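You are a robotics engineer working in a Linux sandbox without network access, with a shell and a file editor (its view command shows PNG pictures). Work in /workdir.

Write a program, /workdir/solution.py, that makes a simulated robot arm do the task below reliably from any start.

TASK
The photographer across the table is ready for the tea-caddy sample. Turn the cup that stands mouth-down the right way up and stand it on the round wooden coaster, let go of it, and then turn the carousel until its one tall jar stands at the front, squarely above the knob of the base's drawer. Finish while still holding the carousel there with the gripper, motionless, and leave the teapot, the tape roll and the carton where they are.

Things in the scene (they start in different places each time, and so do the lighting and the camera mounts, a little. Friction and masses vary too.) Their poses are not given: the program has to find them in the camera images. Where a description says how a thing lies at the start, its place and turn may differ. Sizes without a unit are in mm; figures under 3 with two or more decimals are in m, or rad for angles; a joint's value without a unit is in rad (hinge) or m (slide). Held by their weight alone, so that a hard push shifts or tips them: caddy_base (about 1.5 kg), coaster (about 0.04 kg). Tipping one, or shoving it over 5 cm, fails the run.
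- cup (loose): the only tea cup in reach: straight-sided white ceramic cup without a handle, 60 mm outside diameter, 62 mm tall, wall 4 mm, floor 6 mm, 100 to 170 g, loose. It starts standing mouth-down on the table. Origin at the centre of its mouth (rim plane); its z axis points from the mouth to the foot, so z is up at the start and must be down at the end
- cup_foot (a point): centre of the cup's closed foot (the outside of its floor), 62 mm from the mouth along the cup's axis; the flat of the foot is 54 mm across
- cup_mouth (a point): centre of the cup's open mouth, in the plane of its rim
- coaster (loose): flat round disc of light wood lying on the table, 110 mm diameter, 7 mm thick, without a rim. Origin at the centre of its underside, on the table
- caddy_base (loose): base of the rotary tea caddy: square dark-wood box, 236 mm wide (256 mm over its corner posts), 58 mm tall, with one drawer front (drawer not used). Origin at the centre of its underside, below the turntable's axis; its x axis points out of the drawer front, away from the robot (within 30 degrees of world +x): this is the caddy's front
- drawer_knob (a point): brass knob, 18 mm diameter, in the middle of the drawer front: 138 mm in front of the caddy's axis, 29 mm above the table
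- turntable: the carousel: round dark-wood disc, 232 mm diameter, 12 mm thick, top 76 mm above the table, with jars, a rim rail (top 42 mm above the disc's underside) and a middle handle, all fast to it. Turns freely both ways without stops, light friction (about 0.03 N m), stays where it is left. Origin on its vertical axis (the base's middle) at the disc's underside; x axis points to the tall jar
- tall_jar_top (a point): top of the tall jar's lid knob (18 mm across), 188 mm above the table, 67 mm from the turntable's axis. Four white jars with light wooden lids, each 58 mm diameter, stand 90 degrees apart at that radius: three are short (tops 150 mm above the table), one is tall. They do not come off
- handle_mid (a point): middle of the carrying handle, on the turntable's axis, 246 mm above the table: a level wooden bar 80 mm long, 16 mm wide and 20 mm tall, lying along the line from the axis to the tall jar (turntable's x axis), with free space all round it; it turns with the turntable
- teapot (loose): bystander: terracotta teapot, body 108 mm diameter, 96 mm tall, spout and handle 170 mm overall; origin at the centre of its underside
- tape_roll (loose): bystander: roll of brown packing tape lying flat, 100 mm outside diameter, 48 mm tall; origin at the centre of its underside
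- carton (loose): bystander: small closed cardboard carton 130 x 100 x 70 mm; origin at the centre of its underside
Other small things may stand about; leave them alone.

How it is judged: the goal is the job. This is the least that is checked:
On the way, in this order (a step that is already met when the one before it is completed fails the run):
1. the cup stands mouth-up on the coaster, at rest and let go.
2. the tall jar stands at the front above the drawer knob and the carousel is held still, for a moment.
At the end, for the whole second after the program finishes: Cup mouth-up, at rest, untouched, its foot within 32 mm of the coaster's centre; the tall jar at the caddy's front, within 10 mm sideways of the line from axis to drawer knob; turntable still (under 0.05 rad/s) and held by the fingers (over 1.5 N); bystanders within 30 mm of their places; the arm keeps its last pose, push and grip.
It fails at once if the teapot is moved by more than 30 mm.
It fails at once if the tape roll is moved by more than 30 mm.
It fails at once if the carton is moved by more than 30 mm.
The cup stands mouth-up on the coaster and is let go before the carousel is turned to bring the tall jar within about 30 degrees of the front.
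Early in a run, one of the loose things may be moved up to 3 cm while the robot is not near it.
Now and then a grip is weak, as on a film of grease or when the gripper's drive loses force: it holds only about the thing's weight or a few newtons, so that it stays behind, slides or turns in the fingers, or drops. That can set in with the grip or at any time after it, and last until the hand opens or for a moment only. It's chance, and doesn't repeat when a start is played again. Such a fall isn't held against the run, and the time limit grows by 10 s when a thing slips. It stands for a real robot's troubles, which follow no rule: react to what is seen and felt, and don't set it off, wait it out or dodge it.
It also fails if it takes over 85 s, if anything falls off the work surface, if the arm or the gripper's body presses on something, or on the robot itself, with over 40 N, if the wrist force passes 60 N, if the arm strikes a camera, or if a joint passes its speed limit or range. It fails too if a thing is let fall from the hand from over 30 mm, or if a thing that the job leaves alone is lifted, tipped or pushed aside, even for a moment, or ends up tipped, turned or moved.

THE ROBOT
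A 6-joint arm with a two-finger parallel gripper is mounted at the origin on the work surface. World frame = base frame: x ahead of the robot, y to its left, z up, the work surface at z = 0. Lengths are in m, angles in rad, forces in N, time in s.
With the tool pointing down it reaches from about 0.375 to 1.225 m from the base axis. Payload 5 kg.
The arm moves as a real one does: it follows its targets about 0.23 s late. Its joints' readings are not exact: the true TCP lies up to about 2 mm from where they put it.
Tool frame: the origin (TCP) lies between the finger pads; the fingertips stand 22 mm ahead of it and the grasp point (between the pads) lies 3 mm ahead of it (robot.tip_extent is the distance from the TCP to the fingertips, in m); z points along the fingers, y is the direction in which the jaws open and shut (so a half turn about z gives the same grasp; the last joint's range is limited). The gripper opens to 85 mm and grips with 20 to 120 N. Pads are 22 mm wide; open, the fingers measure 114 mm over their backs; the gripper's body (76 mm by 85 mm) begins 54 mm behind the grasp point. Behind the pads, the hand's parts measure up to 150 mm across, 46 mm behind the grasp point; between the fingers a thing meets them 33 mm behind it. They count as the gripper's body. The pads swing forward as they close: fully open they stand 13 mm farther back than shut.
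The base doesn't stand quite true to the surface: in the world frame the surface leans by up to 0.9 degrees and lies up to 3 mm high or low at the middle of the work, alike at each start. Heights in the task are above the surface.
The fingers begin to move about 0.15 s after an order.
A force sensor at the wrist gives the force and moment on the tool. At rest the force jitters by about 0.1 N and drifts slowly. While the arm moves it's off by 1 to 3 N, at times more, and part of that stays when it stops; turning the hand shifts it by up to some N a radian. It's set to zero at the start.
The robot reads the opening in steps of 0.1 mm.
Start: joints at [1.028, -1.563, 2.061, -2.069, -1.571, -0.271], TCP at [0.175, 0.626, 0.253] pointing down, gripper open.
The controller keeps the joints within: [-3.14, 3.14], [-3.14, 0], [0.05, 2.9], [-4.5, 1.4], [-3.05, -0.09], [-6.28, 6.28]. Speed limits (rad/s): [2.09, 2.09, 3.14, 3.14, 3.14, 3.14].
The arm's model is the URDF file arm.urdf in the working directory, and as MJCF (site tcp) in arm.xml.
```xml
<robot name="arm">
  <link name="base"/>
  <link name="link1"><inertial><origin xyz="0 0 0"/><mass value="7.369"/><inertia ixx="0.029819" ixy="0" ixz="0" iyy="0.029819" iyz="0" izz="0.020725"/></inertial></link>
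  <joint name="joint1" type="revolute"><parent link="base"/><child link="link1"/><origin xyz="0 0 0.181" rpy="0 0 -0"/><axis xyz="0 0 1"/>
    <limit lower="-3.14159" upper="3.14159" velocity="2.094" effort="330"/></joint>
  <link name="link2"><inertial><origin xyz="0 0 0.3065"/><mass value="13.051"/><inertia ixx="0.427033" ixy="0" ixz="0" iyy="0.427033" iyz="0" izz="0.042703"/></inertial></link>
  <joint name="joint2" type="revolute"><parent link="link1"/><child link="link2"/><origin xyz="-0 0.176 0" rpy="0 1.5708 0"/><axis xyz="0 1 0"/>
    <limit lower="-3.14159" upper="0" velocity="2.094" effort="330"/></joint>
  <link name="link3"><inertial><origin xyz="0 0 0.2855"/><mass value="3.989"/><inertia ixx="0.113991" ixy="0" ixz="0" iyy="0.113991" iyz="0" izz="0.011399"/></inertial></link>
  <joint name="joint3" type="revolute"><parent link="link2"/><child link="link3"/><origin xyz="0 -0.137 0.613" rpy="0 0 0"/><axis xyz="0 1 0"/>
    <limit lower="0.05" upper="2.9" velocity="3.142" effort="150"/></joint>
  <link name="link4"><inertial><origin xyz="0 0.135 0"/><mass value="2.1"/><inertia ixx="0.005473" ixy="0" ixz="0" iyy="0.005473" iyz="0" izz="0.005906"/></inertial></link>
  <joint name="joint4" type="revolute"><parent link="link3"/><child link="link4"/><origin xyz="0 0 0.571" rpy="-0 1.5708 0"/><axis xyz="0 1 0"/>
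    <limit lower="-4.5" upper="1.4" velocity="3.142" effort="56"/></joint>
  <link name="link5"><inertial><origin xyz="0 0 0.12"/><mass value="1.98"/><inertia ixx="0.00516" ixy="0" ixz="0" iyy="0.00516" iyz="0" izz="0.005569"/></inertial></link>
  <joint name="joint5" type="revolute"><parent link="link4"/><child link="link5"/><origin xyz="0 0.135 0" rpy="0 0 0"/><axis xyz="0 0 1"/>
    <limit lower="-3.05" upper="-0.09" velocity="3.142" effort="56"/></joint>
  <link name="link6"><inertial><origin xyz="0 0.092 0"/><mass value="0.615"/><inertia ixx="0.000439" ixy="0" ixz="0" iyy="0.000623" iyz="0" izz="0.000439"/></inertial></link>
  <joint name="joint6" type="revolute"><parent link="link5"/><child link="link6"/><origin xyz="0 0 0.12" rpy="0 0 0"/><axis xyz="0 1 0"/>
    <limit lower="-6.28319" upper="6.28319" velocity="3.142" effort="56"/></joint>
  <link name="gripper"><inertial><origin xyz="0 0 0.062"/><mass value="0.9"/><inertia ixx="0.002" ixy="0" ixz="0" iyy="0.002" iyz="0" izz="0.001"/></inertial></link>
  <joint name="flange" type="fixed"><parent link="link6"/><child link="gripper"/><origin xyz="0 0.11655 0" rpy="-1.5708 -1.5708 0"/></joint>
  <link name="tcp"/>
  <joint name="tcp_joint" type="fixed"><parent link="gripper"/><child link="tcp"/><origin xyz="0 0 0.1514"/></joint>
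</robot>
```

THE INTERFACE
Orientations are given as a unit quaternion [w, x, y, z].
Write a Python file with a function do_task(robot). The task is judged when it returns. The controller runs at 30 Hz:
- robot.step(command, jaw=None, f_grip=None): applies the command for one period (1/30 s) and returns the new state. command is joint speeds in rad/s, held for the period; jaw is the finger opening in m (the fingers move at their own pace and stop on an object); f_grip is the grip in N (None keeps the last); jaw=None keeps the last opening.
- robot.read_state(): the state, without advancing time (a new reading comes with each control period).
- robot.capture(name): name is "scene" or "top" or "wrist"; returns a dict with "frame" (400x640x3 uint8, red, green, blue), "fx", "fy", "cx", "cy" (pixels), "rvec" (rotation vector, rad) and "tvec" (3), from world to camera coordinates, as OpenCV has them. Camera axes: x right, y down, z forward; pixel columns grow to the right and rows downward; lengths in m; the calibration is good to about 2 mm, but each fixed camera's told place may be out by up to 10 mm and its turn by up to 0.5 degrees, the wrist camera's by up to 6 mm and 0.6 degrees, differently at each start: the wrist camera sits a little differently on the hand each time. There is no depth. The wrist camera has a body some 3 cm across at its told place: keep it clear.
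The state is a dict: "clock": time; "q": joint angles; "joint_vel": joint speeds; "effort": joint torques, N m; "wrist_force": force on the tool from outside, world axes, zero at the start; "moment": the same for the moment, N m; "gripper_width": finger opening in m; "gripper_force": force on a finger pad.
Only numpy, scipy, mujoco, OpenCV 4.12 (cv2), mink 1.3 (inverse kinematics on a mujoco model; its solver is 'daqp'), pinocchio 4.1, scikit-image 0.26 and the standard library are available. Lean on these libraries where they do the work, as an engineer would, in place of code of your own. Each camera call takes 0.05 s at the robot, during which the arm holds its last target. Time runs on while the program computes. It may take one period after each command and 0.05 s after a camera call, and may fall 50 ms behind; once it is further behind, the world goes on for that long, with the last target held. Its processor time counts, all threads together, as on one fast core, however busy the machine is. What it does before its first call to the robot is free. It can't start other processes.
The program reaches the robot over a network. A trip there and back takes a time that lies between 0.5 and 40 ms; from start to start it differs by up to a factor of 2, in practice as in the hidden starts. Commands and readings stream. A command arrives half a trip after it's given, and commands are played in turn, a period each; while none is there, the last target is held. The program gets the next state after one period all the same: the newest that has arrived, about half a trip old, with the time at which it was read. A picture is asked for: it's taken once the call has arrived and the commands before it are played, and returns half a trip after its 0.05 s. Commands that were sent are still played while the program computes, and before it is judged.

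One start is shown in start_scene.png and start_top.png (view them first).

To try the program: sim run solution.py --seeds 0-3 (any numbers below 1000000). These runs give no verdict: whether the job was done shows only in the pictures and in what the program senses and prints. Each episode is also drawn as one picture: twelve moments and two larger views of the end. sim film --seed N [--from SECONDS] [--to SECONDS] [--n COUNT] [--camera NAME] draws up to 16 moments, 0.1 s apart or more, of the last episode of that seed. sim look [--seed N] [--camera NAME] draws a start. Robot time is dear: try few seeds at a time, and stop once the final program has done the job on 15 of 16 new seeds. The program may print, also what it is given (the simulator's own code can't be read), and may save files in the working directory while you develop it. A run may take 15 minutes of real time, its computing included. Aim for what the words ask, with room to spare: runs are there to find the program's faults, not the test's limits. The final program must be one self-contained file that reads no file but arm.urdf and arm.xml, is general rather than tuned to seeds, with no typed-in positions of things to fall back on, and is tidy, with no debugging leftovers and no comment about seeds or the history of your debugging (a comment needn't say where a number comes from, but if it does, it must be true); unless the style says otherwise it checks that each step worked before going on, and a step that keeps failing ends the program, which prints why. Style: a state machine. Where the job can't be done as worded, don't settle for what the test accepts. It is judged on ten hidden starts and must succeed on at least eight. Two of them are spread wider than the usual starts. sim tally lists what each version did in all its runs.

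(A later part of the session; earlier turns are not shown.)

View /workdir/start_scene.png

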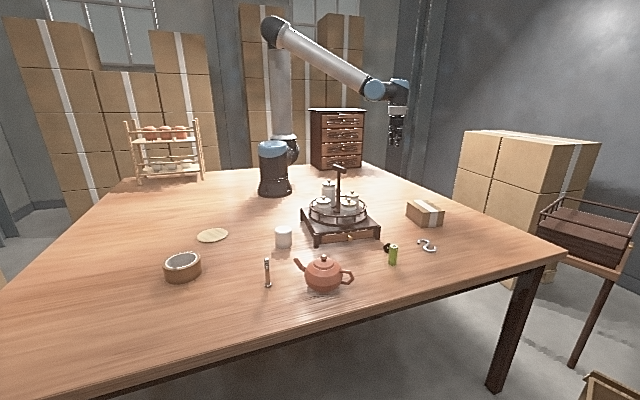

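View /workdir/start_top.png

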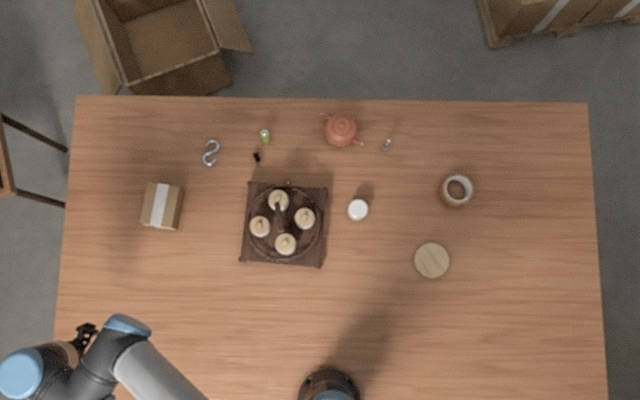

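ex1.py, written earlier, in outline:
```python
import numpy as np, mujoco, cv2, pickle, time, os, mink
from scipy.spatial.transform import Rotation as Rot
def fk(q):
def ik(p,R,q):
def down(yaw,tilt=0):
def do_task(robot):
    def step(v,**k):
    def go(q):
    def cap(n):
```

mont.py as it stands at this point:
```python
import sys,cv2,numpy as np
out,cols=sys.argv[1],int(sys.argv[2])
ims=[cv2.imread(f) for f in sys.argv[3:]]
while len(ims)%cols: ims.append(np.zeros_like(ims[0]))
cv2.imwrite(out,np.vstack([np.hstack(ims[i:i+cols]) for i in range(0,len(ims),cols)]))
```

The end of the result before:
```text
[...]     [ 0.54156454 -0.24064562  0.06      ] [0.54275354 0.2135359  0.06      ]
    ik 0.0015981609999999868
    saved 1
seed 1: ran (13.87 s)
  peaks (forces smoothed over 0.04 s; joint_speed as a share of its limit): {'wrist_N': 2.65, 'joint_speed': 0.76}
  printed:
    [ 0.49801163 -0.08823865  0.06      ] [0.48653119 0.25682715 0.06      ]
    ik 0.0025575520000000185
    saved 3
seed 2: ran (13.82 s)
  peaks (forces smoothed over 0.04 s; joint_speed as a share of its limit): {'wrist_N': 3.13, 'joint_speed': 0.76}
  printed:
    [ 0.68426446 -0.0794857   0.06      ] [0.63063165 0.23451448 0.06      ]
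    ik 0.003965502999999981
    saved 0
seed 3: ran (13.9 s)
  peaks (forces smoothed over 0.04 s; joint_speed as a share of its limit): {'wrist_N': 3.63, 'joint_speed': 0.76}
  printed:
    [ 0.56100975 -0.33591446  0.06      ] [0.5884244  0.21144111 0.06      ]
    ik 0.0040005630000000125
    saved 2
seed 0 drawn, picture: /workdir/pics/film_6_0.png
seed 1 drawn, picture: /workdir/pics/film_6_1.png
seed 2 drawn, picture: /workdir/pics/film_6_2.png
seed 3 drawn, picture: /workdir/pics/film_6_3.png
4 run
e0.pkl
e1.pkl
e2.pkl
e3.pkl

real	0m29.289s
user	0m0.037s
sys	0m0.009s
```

```bash
cd /workdir; cat > show.py <<'E'
import pickle,sys,cv2,numpy as np
caps=pickle.load(open(sys.argv[1],'rb'))[0]
ims=[c['frame'][...,::-1] for c in caps if c['name']=='wrist'][1:]
while len(ims)%3: ims.append(np.zeros_like(ims[0]))
cv2.imwrite(sys.argv[2],np.vstack([np.hstack(ims[i:i+3]) for i in range(0,len(ims),3)]))
E
python show.py data/e1.pkl m1.png; python show.py data/e0.pkl m2.png
```

View /workdir/m1.png

View /workdir/m2.png

View /workdir/pics/film_6_0.png

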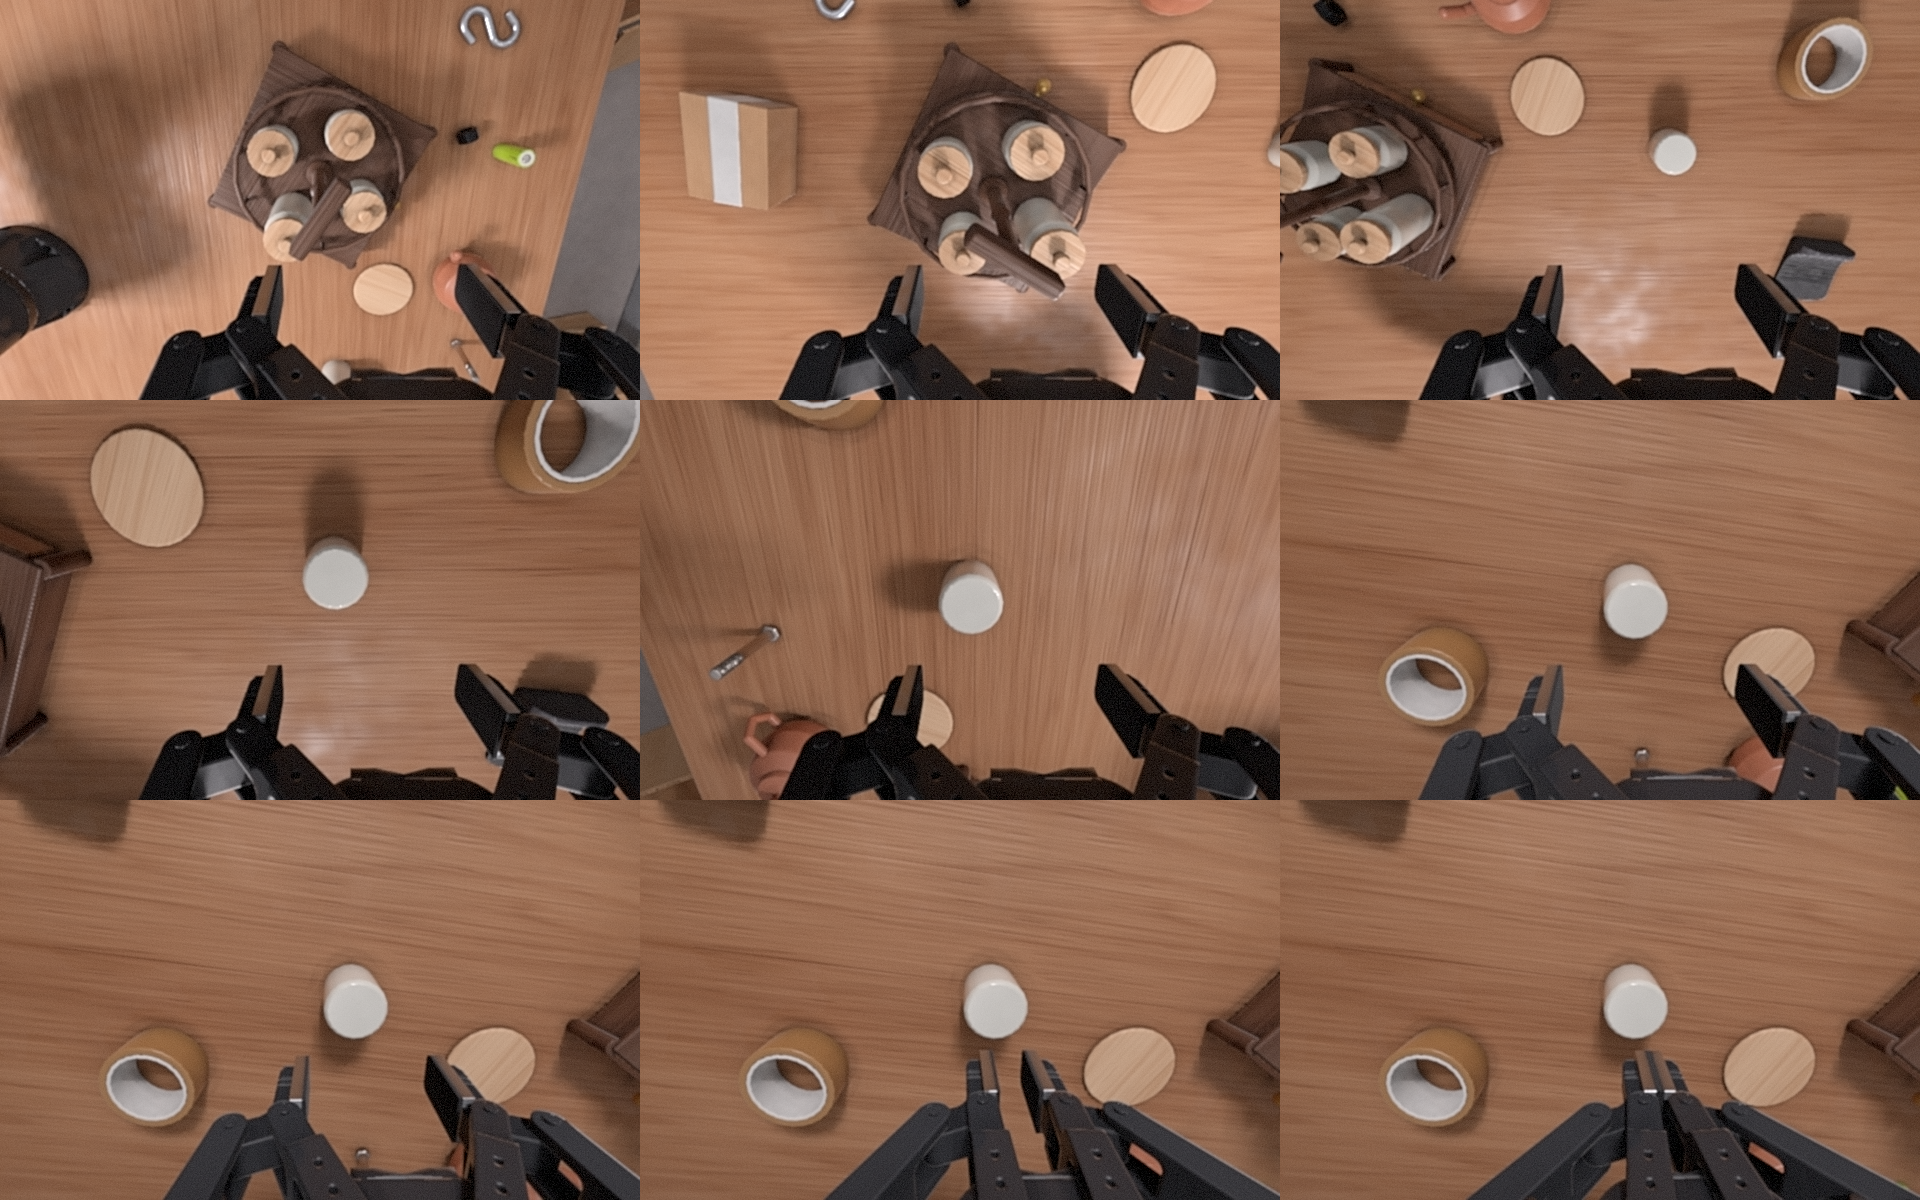

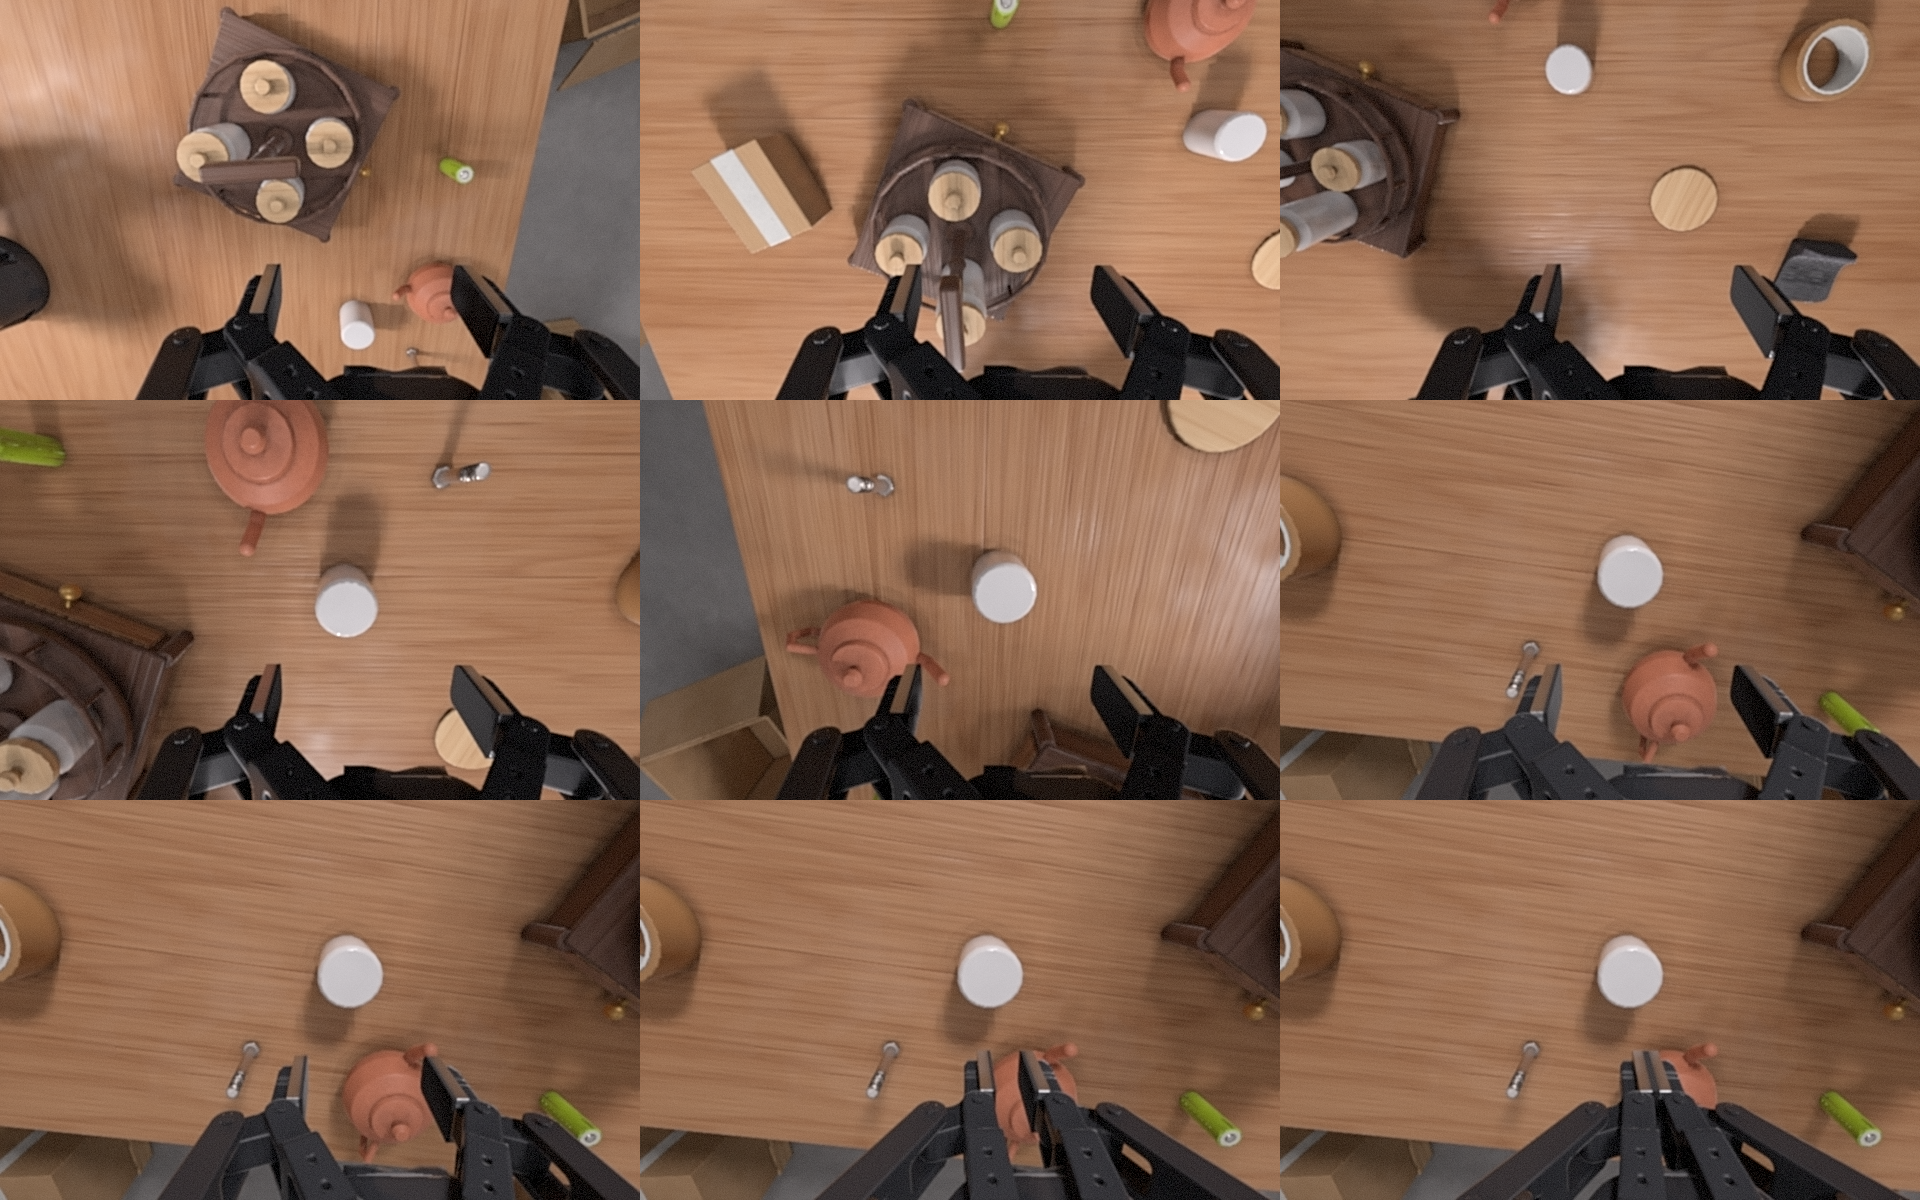

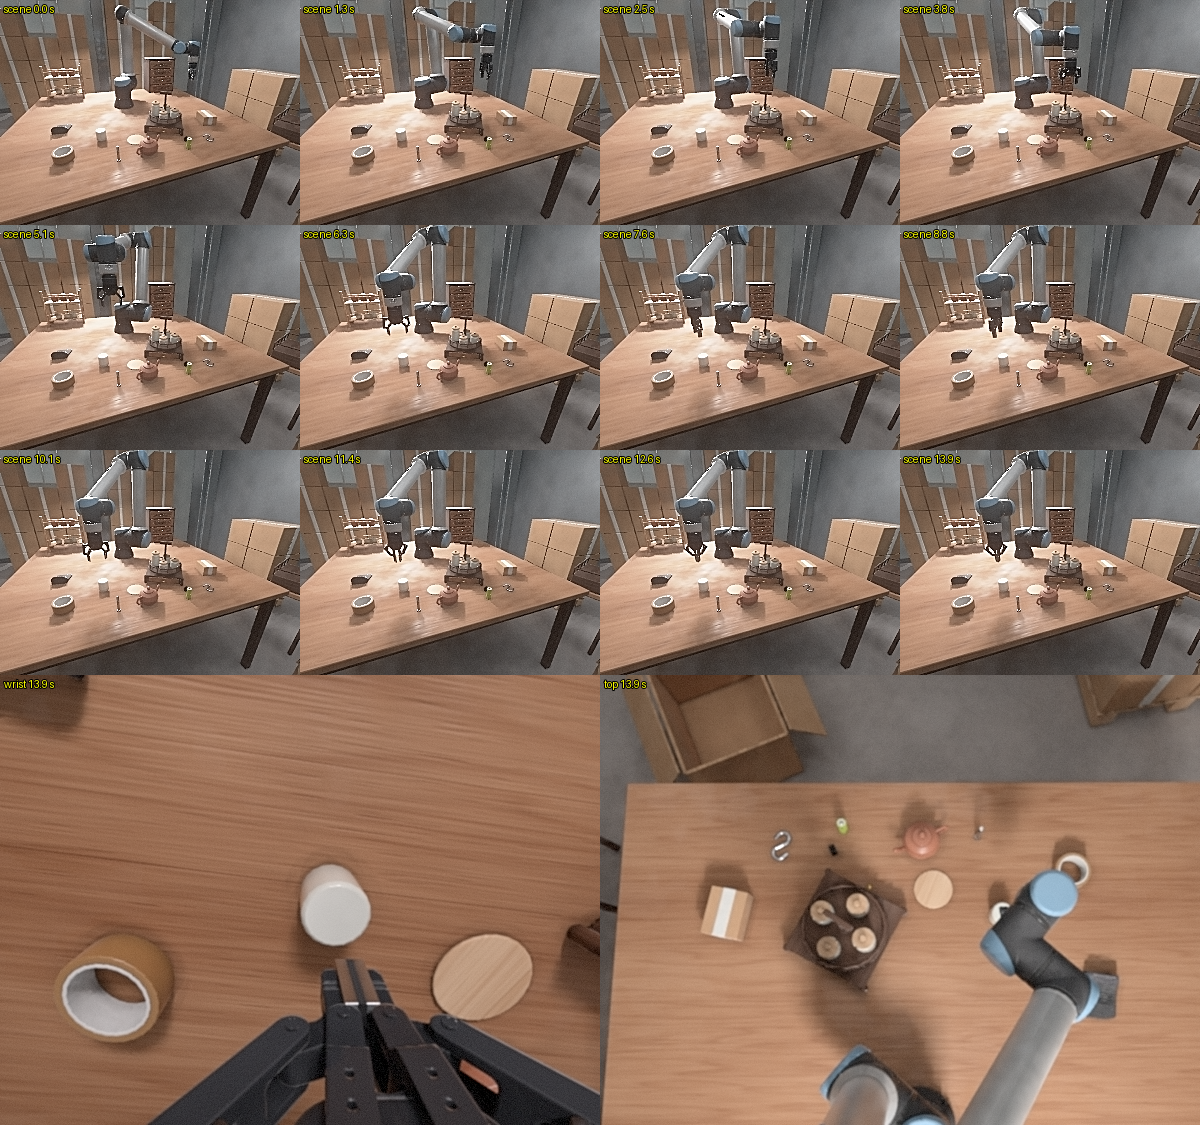

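```bash
cd /workdir; python -c "import matplotlib; print(matplotlib.__version__)"; cat > an1.py <<'E'
import pickle,numpy as np,cv2
from ex1 import fk
np.set_printoptions(precision=4,suppress=True,linewidth=200)
caps,log=pickle.load(open('data/e1.pkl','rb'))
for i,(qc,s) in enumerate(log):
    if 130<i<200 and i%2==0 or i>len(log)-78 and i%2==0: print(i,round(s['clock'],3),(fk(qc)[0]-fk(s['q'])[0])*1000,s['wrist_force'].round(2),s['moment'].round(2),s['gripper_width'],round(s['gripper_force'],1))
for c in caps:
    if c['name']=='wrist':
        p,R=fk(c['state']['q']); Rc=cv2.Rodrigues(c['rvec'])[0]; o=-Rc.T@c['tvec']
        print(R.T@(o-p),c['state']['q']-c['qc'],c['state']['wrist_force'])
E
python an1.py
cat > an2.py <<'E'
import cv2,numpy as np
ims=[]
for i in (8,9,13,17):
    f=cv2.imread(f'pics/look_{i}.png')[90:340,120:540]
    g=np.log(cv2.GaussianBlur(f.astype(np.float32),(0,0),0.8)+4)
    rb=g[...,2]-g[...,0]; gm=g[...,1]-0.5*(g[...,0]+g[...,2])
    a=np.clip(rb*280,0,255); b=np.clip(128+(gm-np.median(gm))*1200,0,255)
    ims.append(np.hstack([f]+[cv2.cvtColor(x.astype(np.uint8),8) for x in (a,b)]))
cv2.imwrite('m1.png',cv2.resize(np.vstack(ims),None,fx=1.5,fy=1.5))
E
python an2.py
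```

View /workdir/m1.png

```text
132 4.725 [-19.6474 -89.096   12.3222] [ 7.97 -9.77  0.46] [-0.53 -0.27 -0.09] 0.08538699999999999 0.0
134 4.792 [-16.4937 -64.2132   8.9705] [  6.6  -10.65  -0.41] [-0.59 -0.22 -0.08] 0.08538699999999999 0.0
136 4.858 [-11.7747 -41.5204   5.7622] [  7.65 -11.27   0.01] [-0.6  -0.17 -0.08] 0.08538699999999999 0.0
138 4.925 [ -7.5827 -25.1577   3.521 ] [ 6.95 -9.43  1.22] [-0.54 -0.16 -0.09] 0.08538699999999999 0.0
140 4.992 [ -4.6553 -14.6858   2.0125] [ 7.91 -9.07  0.42] [-0.44 -0.16 -0.09] 0.08538699999999999 0.0
142 5.058 [-2.7449 -8.458   1.1519] [ 6.69 -9.11 -0.6 ] [-0.38 -0.18 -0.09] 0.08538699999999999 0.0
144 5.125 [-1.611  -4.8175  0.6671] [ 5.49 -8.19 -0.54] [-0.33 -0.19 -0.08] 0.08538699999999999 0.0
146 5.192 [-0.9477 -2.6978  0.3631] [ 6.52 -8.68 -0.12] [-0.3  -0.21 -0.08] 0.08538699999999999 0.0
148 5.258 [-0.5547 -1.5255  0.144 ] [ 7.   -8.07  0.12] [-0.28 -0.21 -0.08] 0.08538699999999999 0.0
150 5.325 [-0.2966 -0.8833  0.1018] [ 7.01 -7.58 -0.42] [-0.26 -0.2  -0.1 ] 0.08538699999999999 0.0
152 5.45 [-0.0913 -0.4513 -0.2858] [ 6.86 -7.53  0.05] [-0.27 -0.21 -0.09] 0.08538699999999999 0.0
154 5.517 [ 0.6754 -3.8868 -5.79  ] [ 6.65 -7.66  0.26] [-0.24 -0.21 -0.09] 0.08538699999999999 0.0
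156 5.583 [  2.2549 -13.6156 -21.3768] [ 6.55 -6.95  1.12] [-0.18 -0.19 -0.08] 0.08538699999999999 0.0
158 5.65 [  3.0098 -27.5746 -44.7741] [ 6.05 -6.26  2.52] [-0.08 -0.18 -0.09] 0.08538699999999999 0.0
160 5.717 [  1.2487 -40.8925 -68.6839] [ 7.25 -7.85  3.67] [-0.05 -0.2  -0.08] 0.08538699999999999 0.0
162 5.783 [ -3.3027 -48.5865 -85.3081] [ 7.8  -8.7   3.77] [-0.08 -0.23 -0.09] 0.08538699999999999 0.0
164 5.85 [ -8.3037 -48.5121 -88.9284] [ 7.82 -8.02  0.96] [-0.17 -0.27 -0.08] 0.08538699999999999 0.0
166 5.917 [-10.9326 -41.2343 -78.5669] [ 8.62 -8.73  1.63] [-0.31 -0.3  -0.09] 0.08538699999999999 0.0
168 5.983 [ -9.9765 -29.852  -58.364 ] [ 8.91 -8.07  0.05] [-0.39 -0.25 -0.09] 0.08538699999999999 0.0
170 6.05 [ -7.1233 -18.9753 -37.3144] [ 7.04 -8.73 -1.72] [-0.42 -0.21 -0.08] 0.08538699999999999 0.0
172 6.117 [ -4.4942 -11.4394 -22.336 ] [ 6.19 -8.09 -1.72] [-0.39 -0.18 -0.09] 0.08538699999999999 0.0
174 6.183 [ -2.6506  -6.7252 -12.9045] [ 6.22 -8.42 -0.14] [-0.35 -0.18 -0.08] 0.08538699999999999 0.0
176 6.25 [-1.541  -3.848  -7.4639] [ 5.98 -8.34 -0.52] [-0.3  -0.19 -0.09] 0.08538699999999999 0.0
178 6.317 [-0.8736 -2.1842 -4.186 ] [ 6.14 -8.31  0.07] [-0.28 -0.21 -0.08] 0.08538699999999999 0.0
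180 6.383 [-0.5069 -1.2201 -2.3795] [ 6.87 -7.82 -0.21] [-0.28 -0.2  -0.09] 0.08538699999999999 0.0
182 6.45 [-0.3173 -0.6844 -1.359 ] [ 6.79 -7.45 -0.15] [-0.25 -0.21 -0.09] 0.08538699999999999 0.0
184 6.517 [-0.1394 -0.3573 -0.7154] [ 6.47 -7.88 -0.12] [-0.26 -0.21 -0.08] 0.08538699999999999 0.0
186 6.65 [-0.0502 -0.0853 -0.2557] [ 6.94 -7.6  -0.11] [-0.26 -0.22 -0.09] 0.08538699999999999 0.0
188 6.717 [-0.0717 -0.0686 -0.154 ] [ 6.82 -7.67  0.17] [-0.24 -0.21 -0.08] 0.08538699999999999 0.0
190 6.783 [-0.0428 -0.0755 -0.0716] [ 6.65 -7.56 -0.  ] [-0.25 -0.22 -0.08] 0.08538699999999999 0.0
192 6.85 [-0.0642 -0.0093 -0.0582] [ 7.55 -7.78  0.53] [-0.26 -0.22 -0.08] 0.08538699999999999 0.0
194 6.917 [-0.0223  0.011  -0.0369] [ 6.02 -7.83  0.74] [-0.25 -0.21 -0.09] 0.08538699999999999 0.0
196 6.983 [-0.0293  0.0326 -0.0652] [ 7.16 -8.23  0.57] [-0.28 -0.21 -0.09] 0.08538699999999999 0.0
198 7.05 [-0.043   0.0484 -0.0498] [ 7.01 -9.79  0.82] [-0.29 -0.21 -0.09] 0.08538699999999999 0.0
276 9.708 [-0.0149 -0.0433  0.0113] [ -9.98 -10.39  -0.25] [-0.35  0.37 -0.08] 0.08538699999999999 0.0
278 9.942 [-0.0139 -0.0076  0.011 ] [ -9.86 -10.33  -0.1 ] [-0.34  0.36 -0.08] 0.08538699999999999 0.0
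280 10.008 [-0.0455 -0.0251 -0.0081] [ -9.95 -10.47   0.06] [-0.36  0.36 -0.08] 0.08538699999999999 0.0
282 10.075 [-0.0232  0.001  -0.0064] [-10.17 -10.45   0.1 ] [-0.36  0.36 -0.08] 0.084872 0.0
284 10.142 [-0.0477  0.0194 -0.0232] [-10.13 -10.3    0.07] [-0.35  0.37 -0.08] 0.076529 0.0
286 10.208 [-0.0414  0.0334 -0.0673] [ -9.94 -10.35  -0.05] [-0.35  0.35 -0.09] 0.067465 0.0
288 10.275 [ 0.0046  0.0311 -0.0097] [ -9.94 -10.54   0.11] [-0.35  0.38 -0.07] 0.060254999999999996 0.0
290 10.342 [-0.0108  0.0189  0.0063] [ -9.89 -10.47  -0.03] [-0.34  0.36 -0.08] 0.060049 0.0
292 10.408 [-0.0503  0.0395 -0.0459] [-10.1  -10.43   0.06] [-0.35  0.36 -0.09] 0.060049 0.0
294 10.475 [-0.0593  0.0127 -0.0394] [ -9.94 -10.63   0.15] [-0.35  0.36 -0.07] 0.060049 0.0
296 10.542 [-0.0363 -0.0001 -0.026 ] [ -9.85 -10.38   0.05] [-0.36  0.37 -0.08] 0.060049 0.0
298 10.608 [-0.0065 -0.0089 -0.011 ] [-10.03 -10.53  -0.08] [-0.36  0.37 -0.08] 0.060049 0.0
300 10.675 [-0.0326  0.0195 -0.0449] [-10.02 -10.33   0.14] [-0.35  0.37 -0.07] 0.060049 0.0
302 10.742 [-0.0283  0.0248 -0.0195] [ -9.92 -10.56   0.03] [-0.36  0.36 -0.08] 0.060049 0.0
304 10.867 [-0.0313  0.0024 -0.0154] [ -9.85 -10.39   0.06] [-0.34  0.37 -0.08] 0.060049 0.0
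306 10.933 [-0.0521  0.011  -0.0228] [ -9.83 -10.54  -0.01] [-0.35  0.36 -0.08] 0.060049 0.0
308 11.0 [-0.0339  0.036  -0.0428] [ -9.7  -10.42  -0.28] [-0.36  0.35 -0.08] 0.055311 0.0
310 11.067 [-0.0325 -0.0055 -0.0263] [ -9.88 -10.32  -0.12] [-0.35  0.36 -0.08] 0.045526 0.0
312 11.133 [-0.0361  0.03   -0.0317] [ -9.78 -10.73  -0.17] [-0.36  0.37 -0.08] 0.035535 0.0
314 11.2 [-0.0514 -0.0021 -0.0228] [ -9.81 -10.45   0.01] [-0.36  0.36 -0.08] 0.025441 0.0
316 11.267 [-0.0329 -0.0121 -0.0007] [ -9.93 -10.37  -0.02] [-0.35  0.35 -0.08] 0.016583 0.0
318 11.333 [-0.0538  0.0134 -0.0496] [-10.   -10.46   0.04] [-0.36  0.36 -0.08] 0.015965 0.0
320 11.4 [-0.0415 -0.0286 -0.0306] [-10.07 -10.52   0.31] [-0.35  0.36 -0.08] 0.015965 0.0
322 11.467 [-0.0042 -0.0012 -0.01  ] [-10.12 -10.39  -0.01] [-0.35  0.36 -0.09] 0.015965 0.0
324 11.533 [-0.0303  0.0242 -0.0371] [-10.09 -10.52   0.32] [-0.34  0.35 -0.08] 0.015965 0.0
326 11.6 [-0.0401  0.0377 -0.0163] [-10.06 -10.45   0.05] [-0.36  0.36 -0.08] 0.015965 0.0
328 11.733 [-0.0204 -0.0161 -0.0011] [ -9.82 -10.39  -0.04] [-0.35  0.36 -0.08] 0.015965 0.0
330 11.8 [-0.0159 -0.012   0.0033] [ -9.77 -10.36   0.19] [-0.34  0.36 -0.09] 0.015965 0.0
332 11.867 [-0.06   -0.0122 -0.0541] [-10.12 -10.61   0.18] [-0.35  0.36 -0.08] 0.01545 0.0
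334 11.933 [-0.0234  0.013  -0.0026] [ -9.9  -10.45   0.03] [-0.36  0.37 -0.09] 0.006386 0.0
336 12.0 [-0.0424  0.0319 -0.0315] [ -9.96 -10.38   0.17] [-0.35  0.36 -0.08] 0.000103 0.0
338 12.067 [-0.0266  0.0187 -0.0252] [ -9.73 -10.66   0.06] [-0.35  0.36 -0.08] 0.0 0.0
340 12.133 [-0.0507 -0.0054 -0.04  ] [-10.07 -10.45  -0.12] [-0.35  0.36 -0.08] 0.0 0.0
342 12.2 [-0.0251  0.0225 -0.0111] [ -9.83 -10.41   0.12] [-0.35  0.37 -0.08] 0.0 0.0
344 12.267 [-0.0224  0.0241 -0.0313] [-10.02 -10.77   0.07] [-0.35  0.35 -0.08] 0.0 0.0
346 12.333 [-0.0806  0.046  -0.0828] [ -9.77 -10.32   0.22] [-0.35  0.36 -0.09] 0.0 0.0
348 12.4 [-0.0486  0.0452 -0.0262] [ -9.99 -10.37   0.15] [-0.34  0.37 -0.08] 0.0 0.0
350 12.467 [-0.0433 -0.0193 -0.0194] [ -9.94 -10.29   0.07] [-0.35  0.37 -0.09] 0.0 0.0
352 12.533 [-0.0252  0.008   0.0031] [ -9.91 -10.3    0.11] [-0.36  0.36 -0.08] 0.0 0.0
[ 0.0839 -0.0221 -0.1217] [ 0.      0.     -0.      0.     -0.      0.0001] [0.1268 0.0562 0.0392]
[ 0.084  -0.0221 -0.1217] [ 0.0005  0.0001 -0.     -0.0001  0.      0.0006] [-2.6275  0.3411 -0.3003]
[ 0.0839 -0.0221 -0.1217] [ 0.0001 -0.     -0.0001  0.0001 -0.     -0.0014] [ 6.8782 -7.6641 -0.0259]
[ 0.084  -0.0222 -0.1216] [ 0.0008  0.      0.     -0.0001  0.      0.0009] [ 6.8966 -7.3316 -0.3759]
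[ 0.0839 -0.0222 -0.122 ] [ 0.0004 -0.0004 -0.0005  0.001   0.      0.0005] [ 6.8332 -7.6565  0.0963]
[ 0.0839 -0.0221 -0.1217] [ 0.0001 -0.     -0.0001 -0.      0.     -0.0015] [ -0.8484 -16.7297   0.2291]
[ 0.0839 -0.0221 -0.1216] [ 0.     -0.     -0.0001 -0.      0.     -0.0016] [ -9.9683 -10.2659  -0.147 ]
[ 0.0839 -0.0221 -0.1217] [ 0.     -0.     -0.      0.0001 -0.      0.0001] [ -9.9652 -10.3767  -0.0957]
[ 0.0839 -0.0221 -0.1217] [ 0.      0.     -0.0001  0.     -0.      0.0001] [ -9.9799 -10.4807  -0.1644]
[ 0.0839 -0.0221 -0.1217] [-0.     -0.     -0.     -0.     -0.      0.0001] [-10.1067 -10.3316  -0.0753]
Traceback (most recent call last):
  File "<string>", line 1, in <module>
    import matplotlib; print(matplotlib.__version__)
    ^^^^^^^^^^^^^^^^^
ModuleNotFoundError: No module named 'matplotlib'
```

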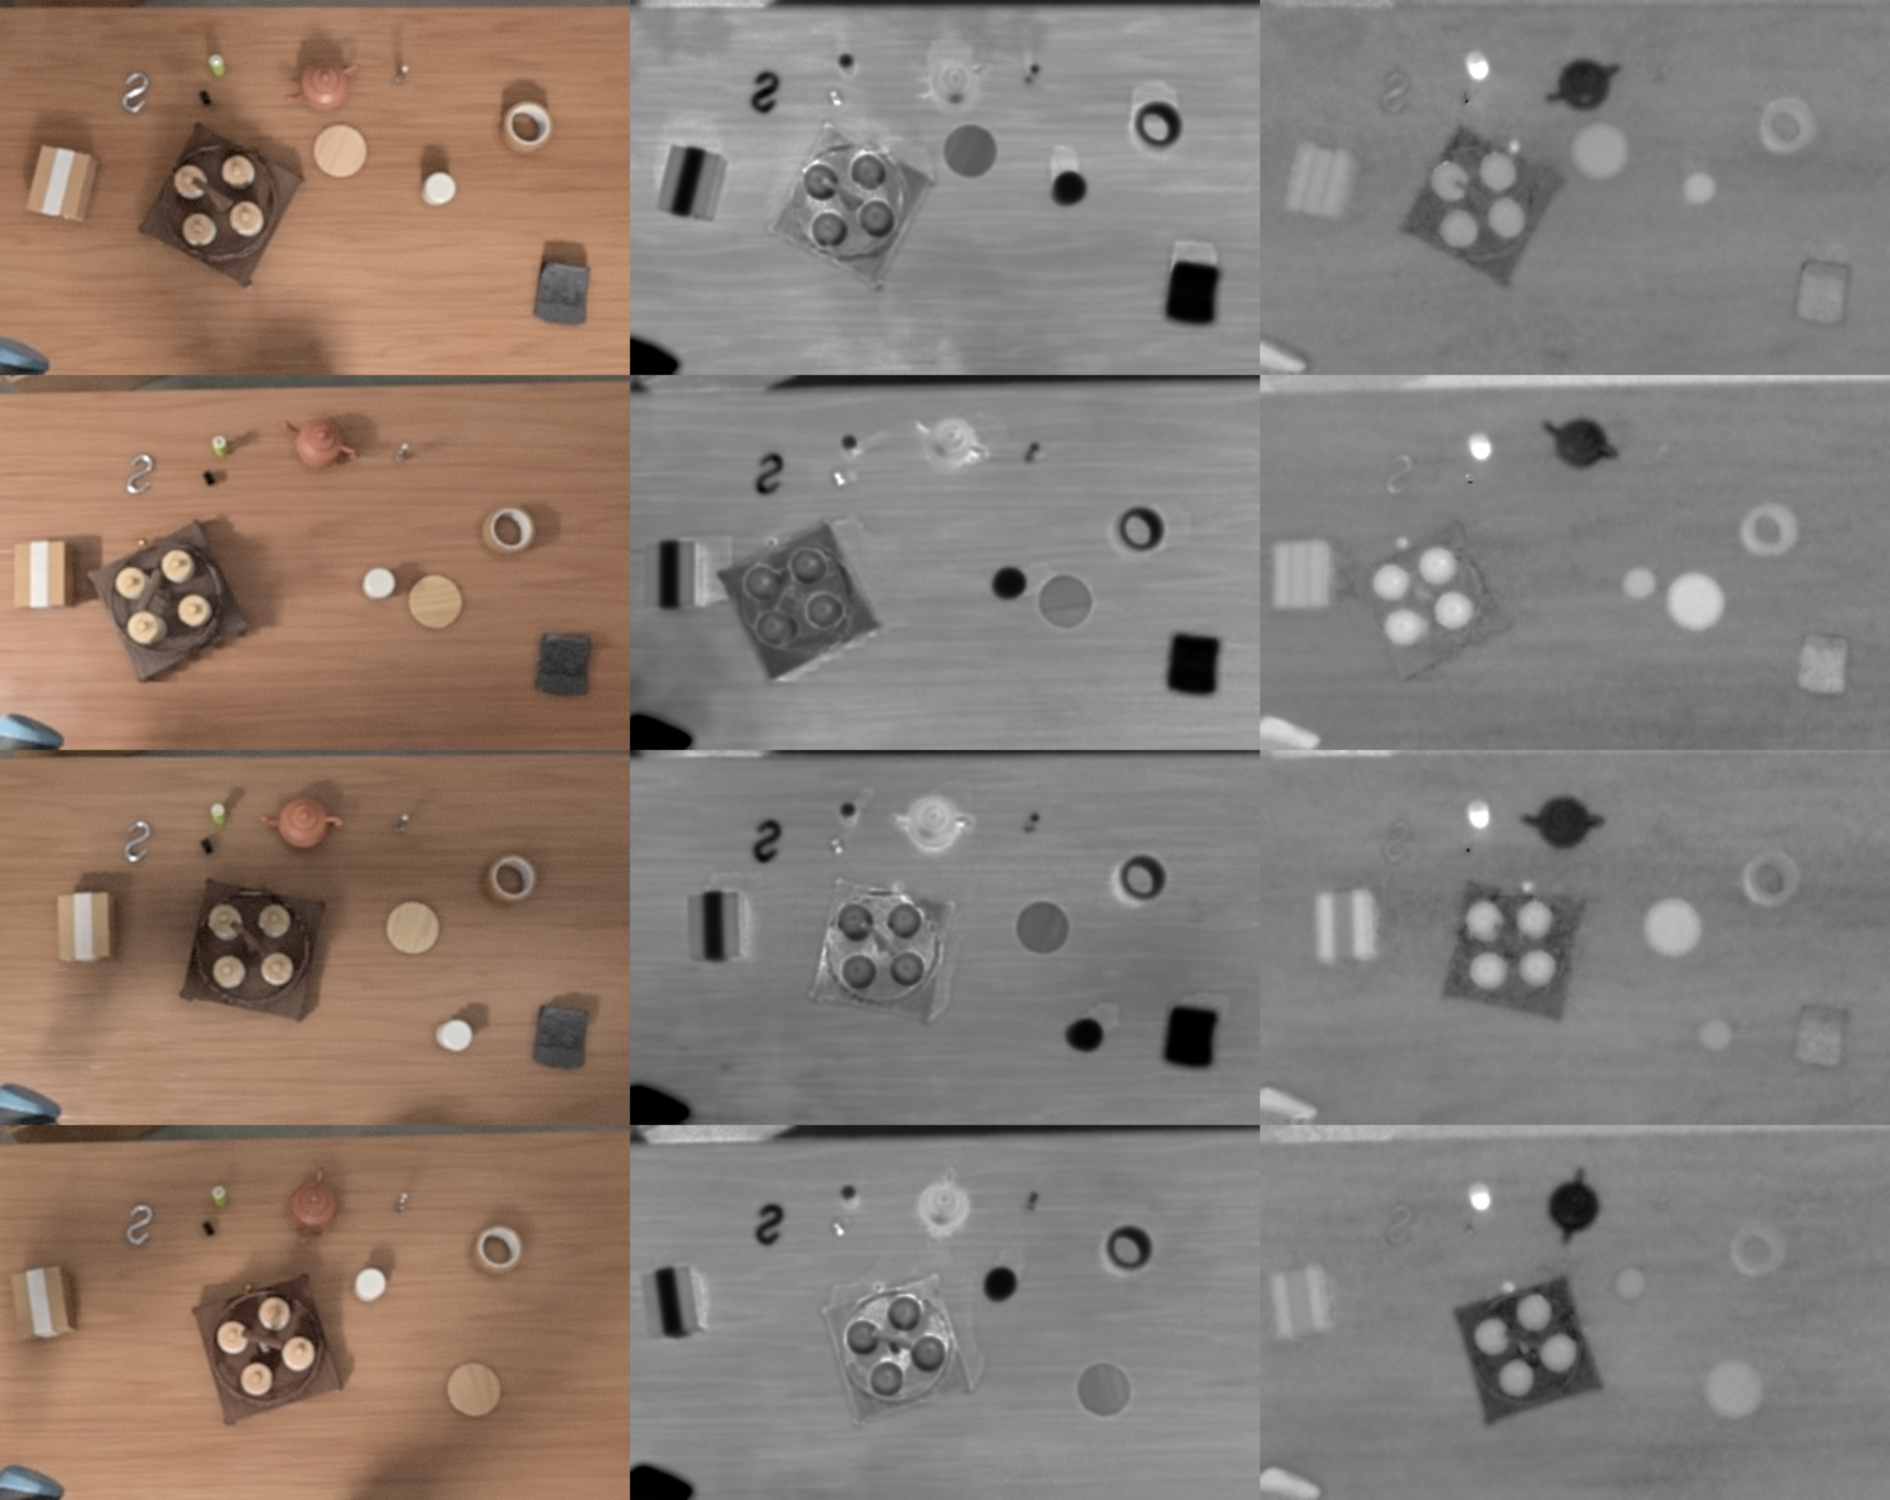

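```bash
cd /workdir; for s in $(seq 12 47); do sim look --seed $s --camera top >/dev/null; done; ls pics | wc -l; python mont.py m2.png 6 pics/look_{20..55}.png; python -c "
import cv2; f=cv2.imread('m2.png'); cv2.imwrite('m2.png',cv2.resize(f,None,fx=.5,fy=.5,interpolation=cv2.INTER_AREA))
import pickle,numpy as np
c=pickle.load(open('data/e0.pkl','rb'))[0]
a=[cv2.resize(c[i]['frame'][y:y+h,x:x+w,::-1],None,fx=3,fy=3,interpolation=cv2.INTER_CUBIC) for i,x,y,w,h in [(3,160,0,270,260),(5,0,20,270,260)]]
cv2.imwrite('m1.png',np.hstack(a))"
```

View /workdir/m2.png

View /workdir/m1.png

```text
59
```

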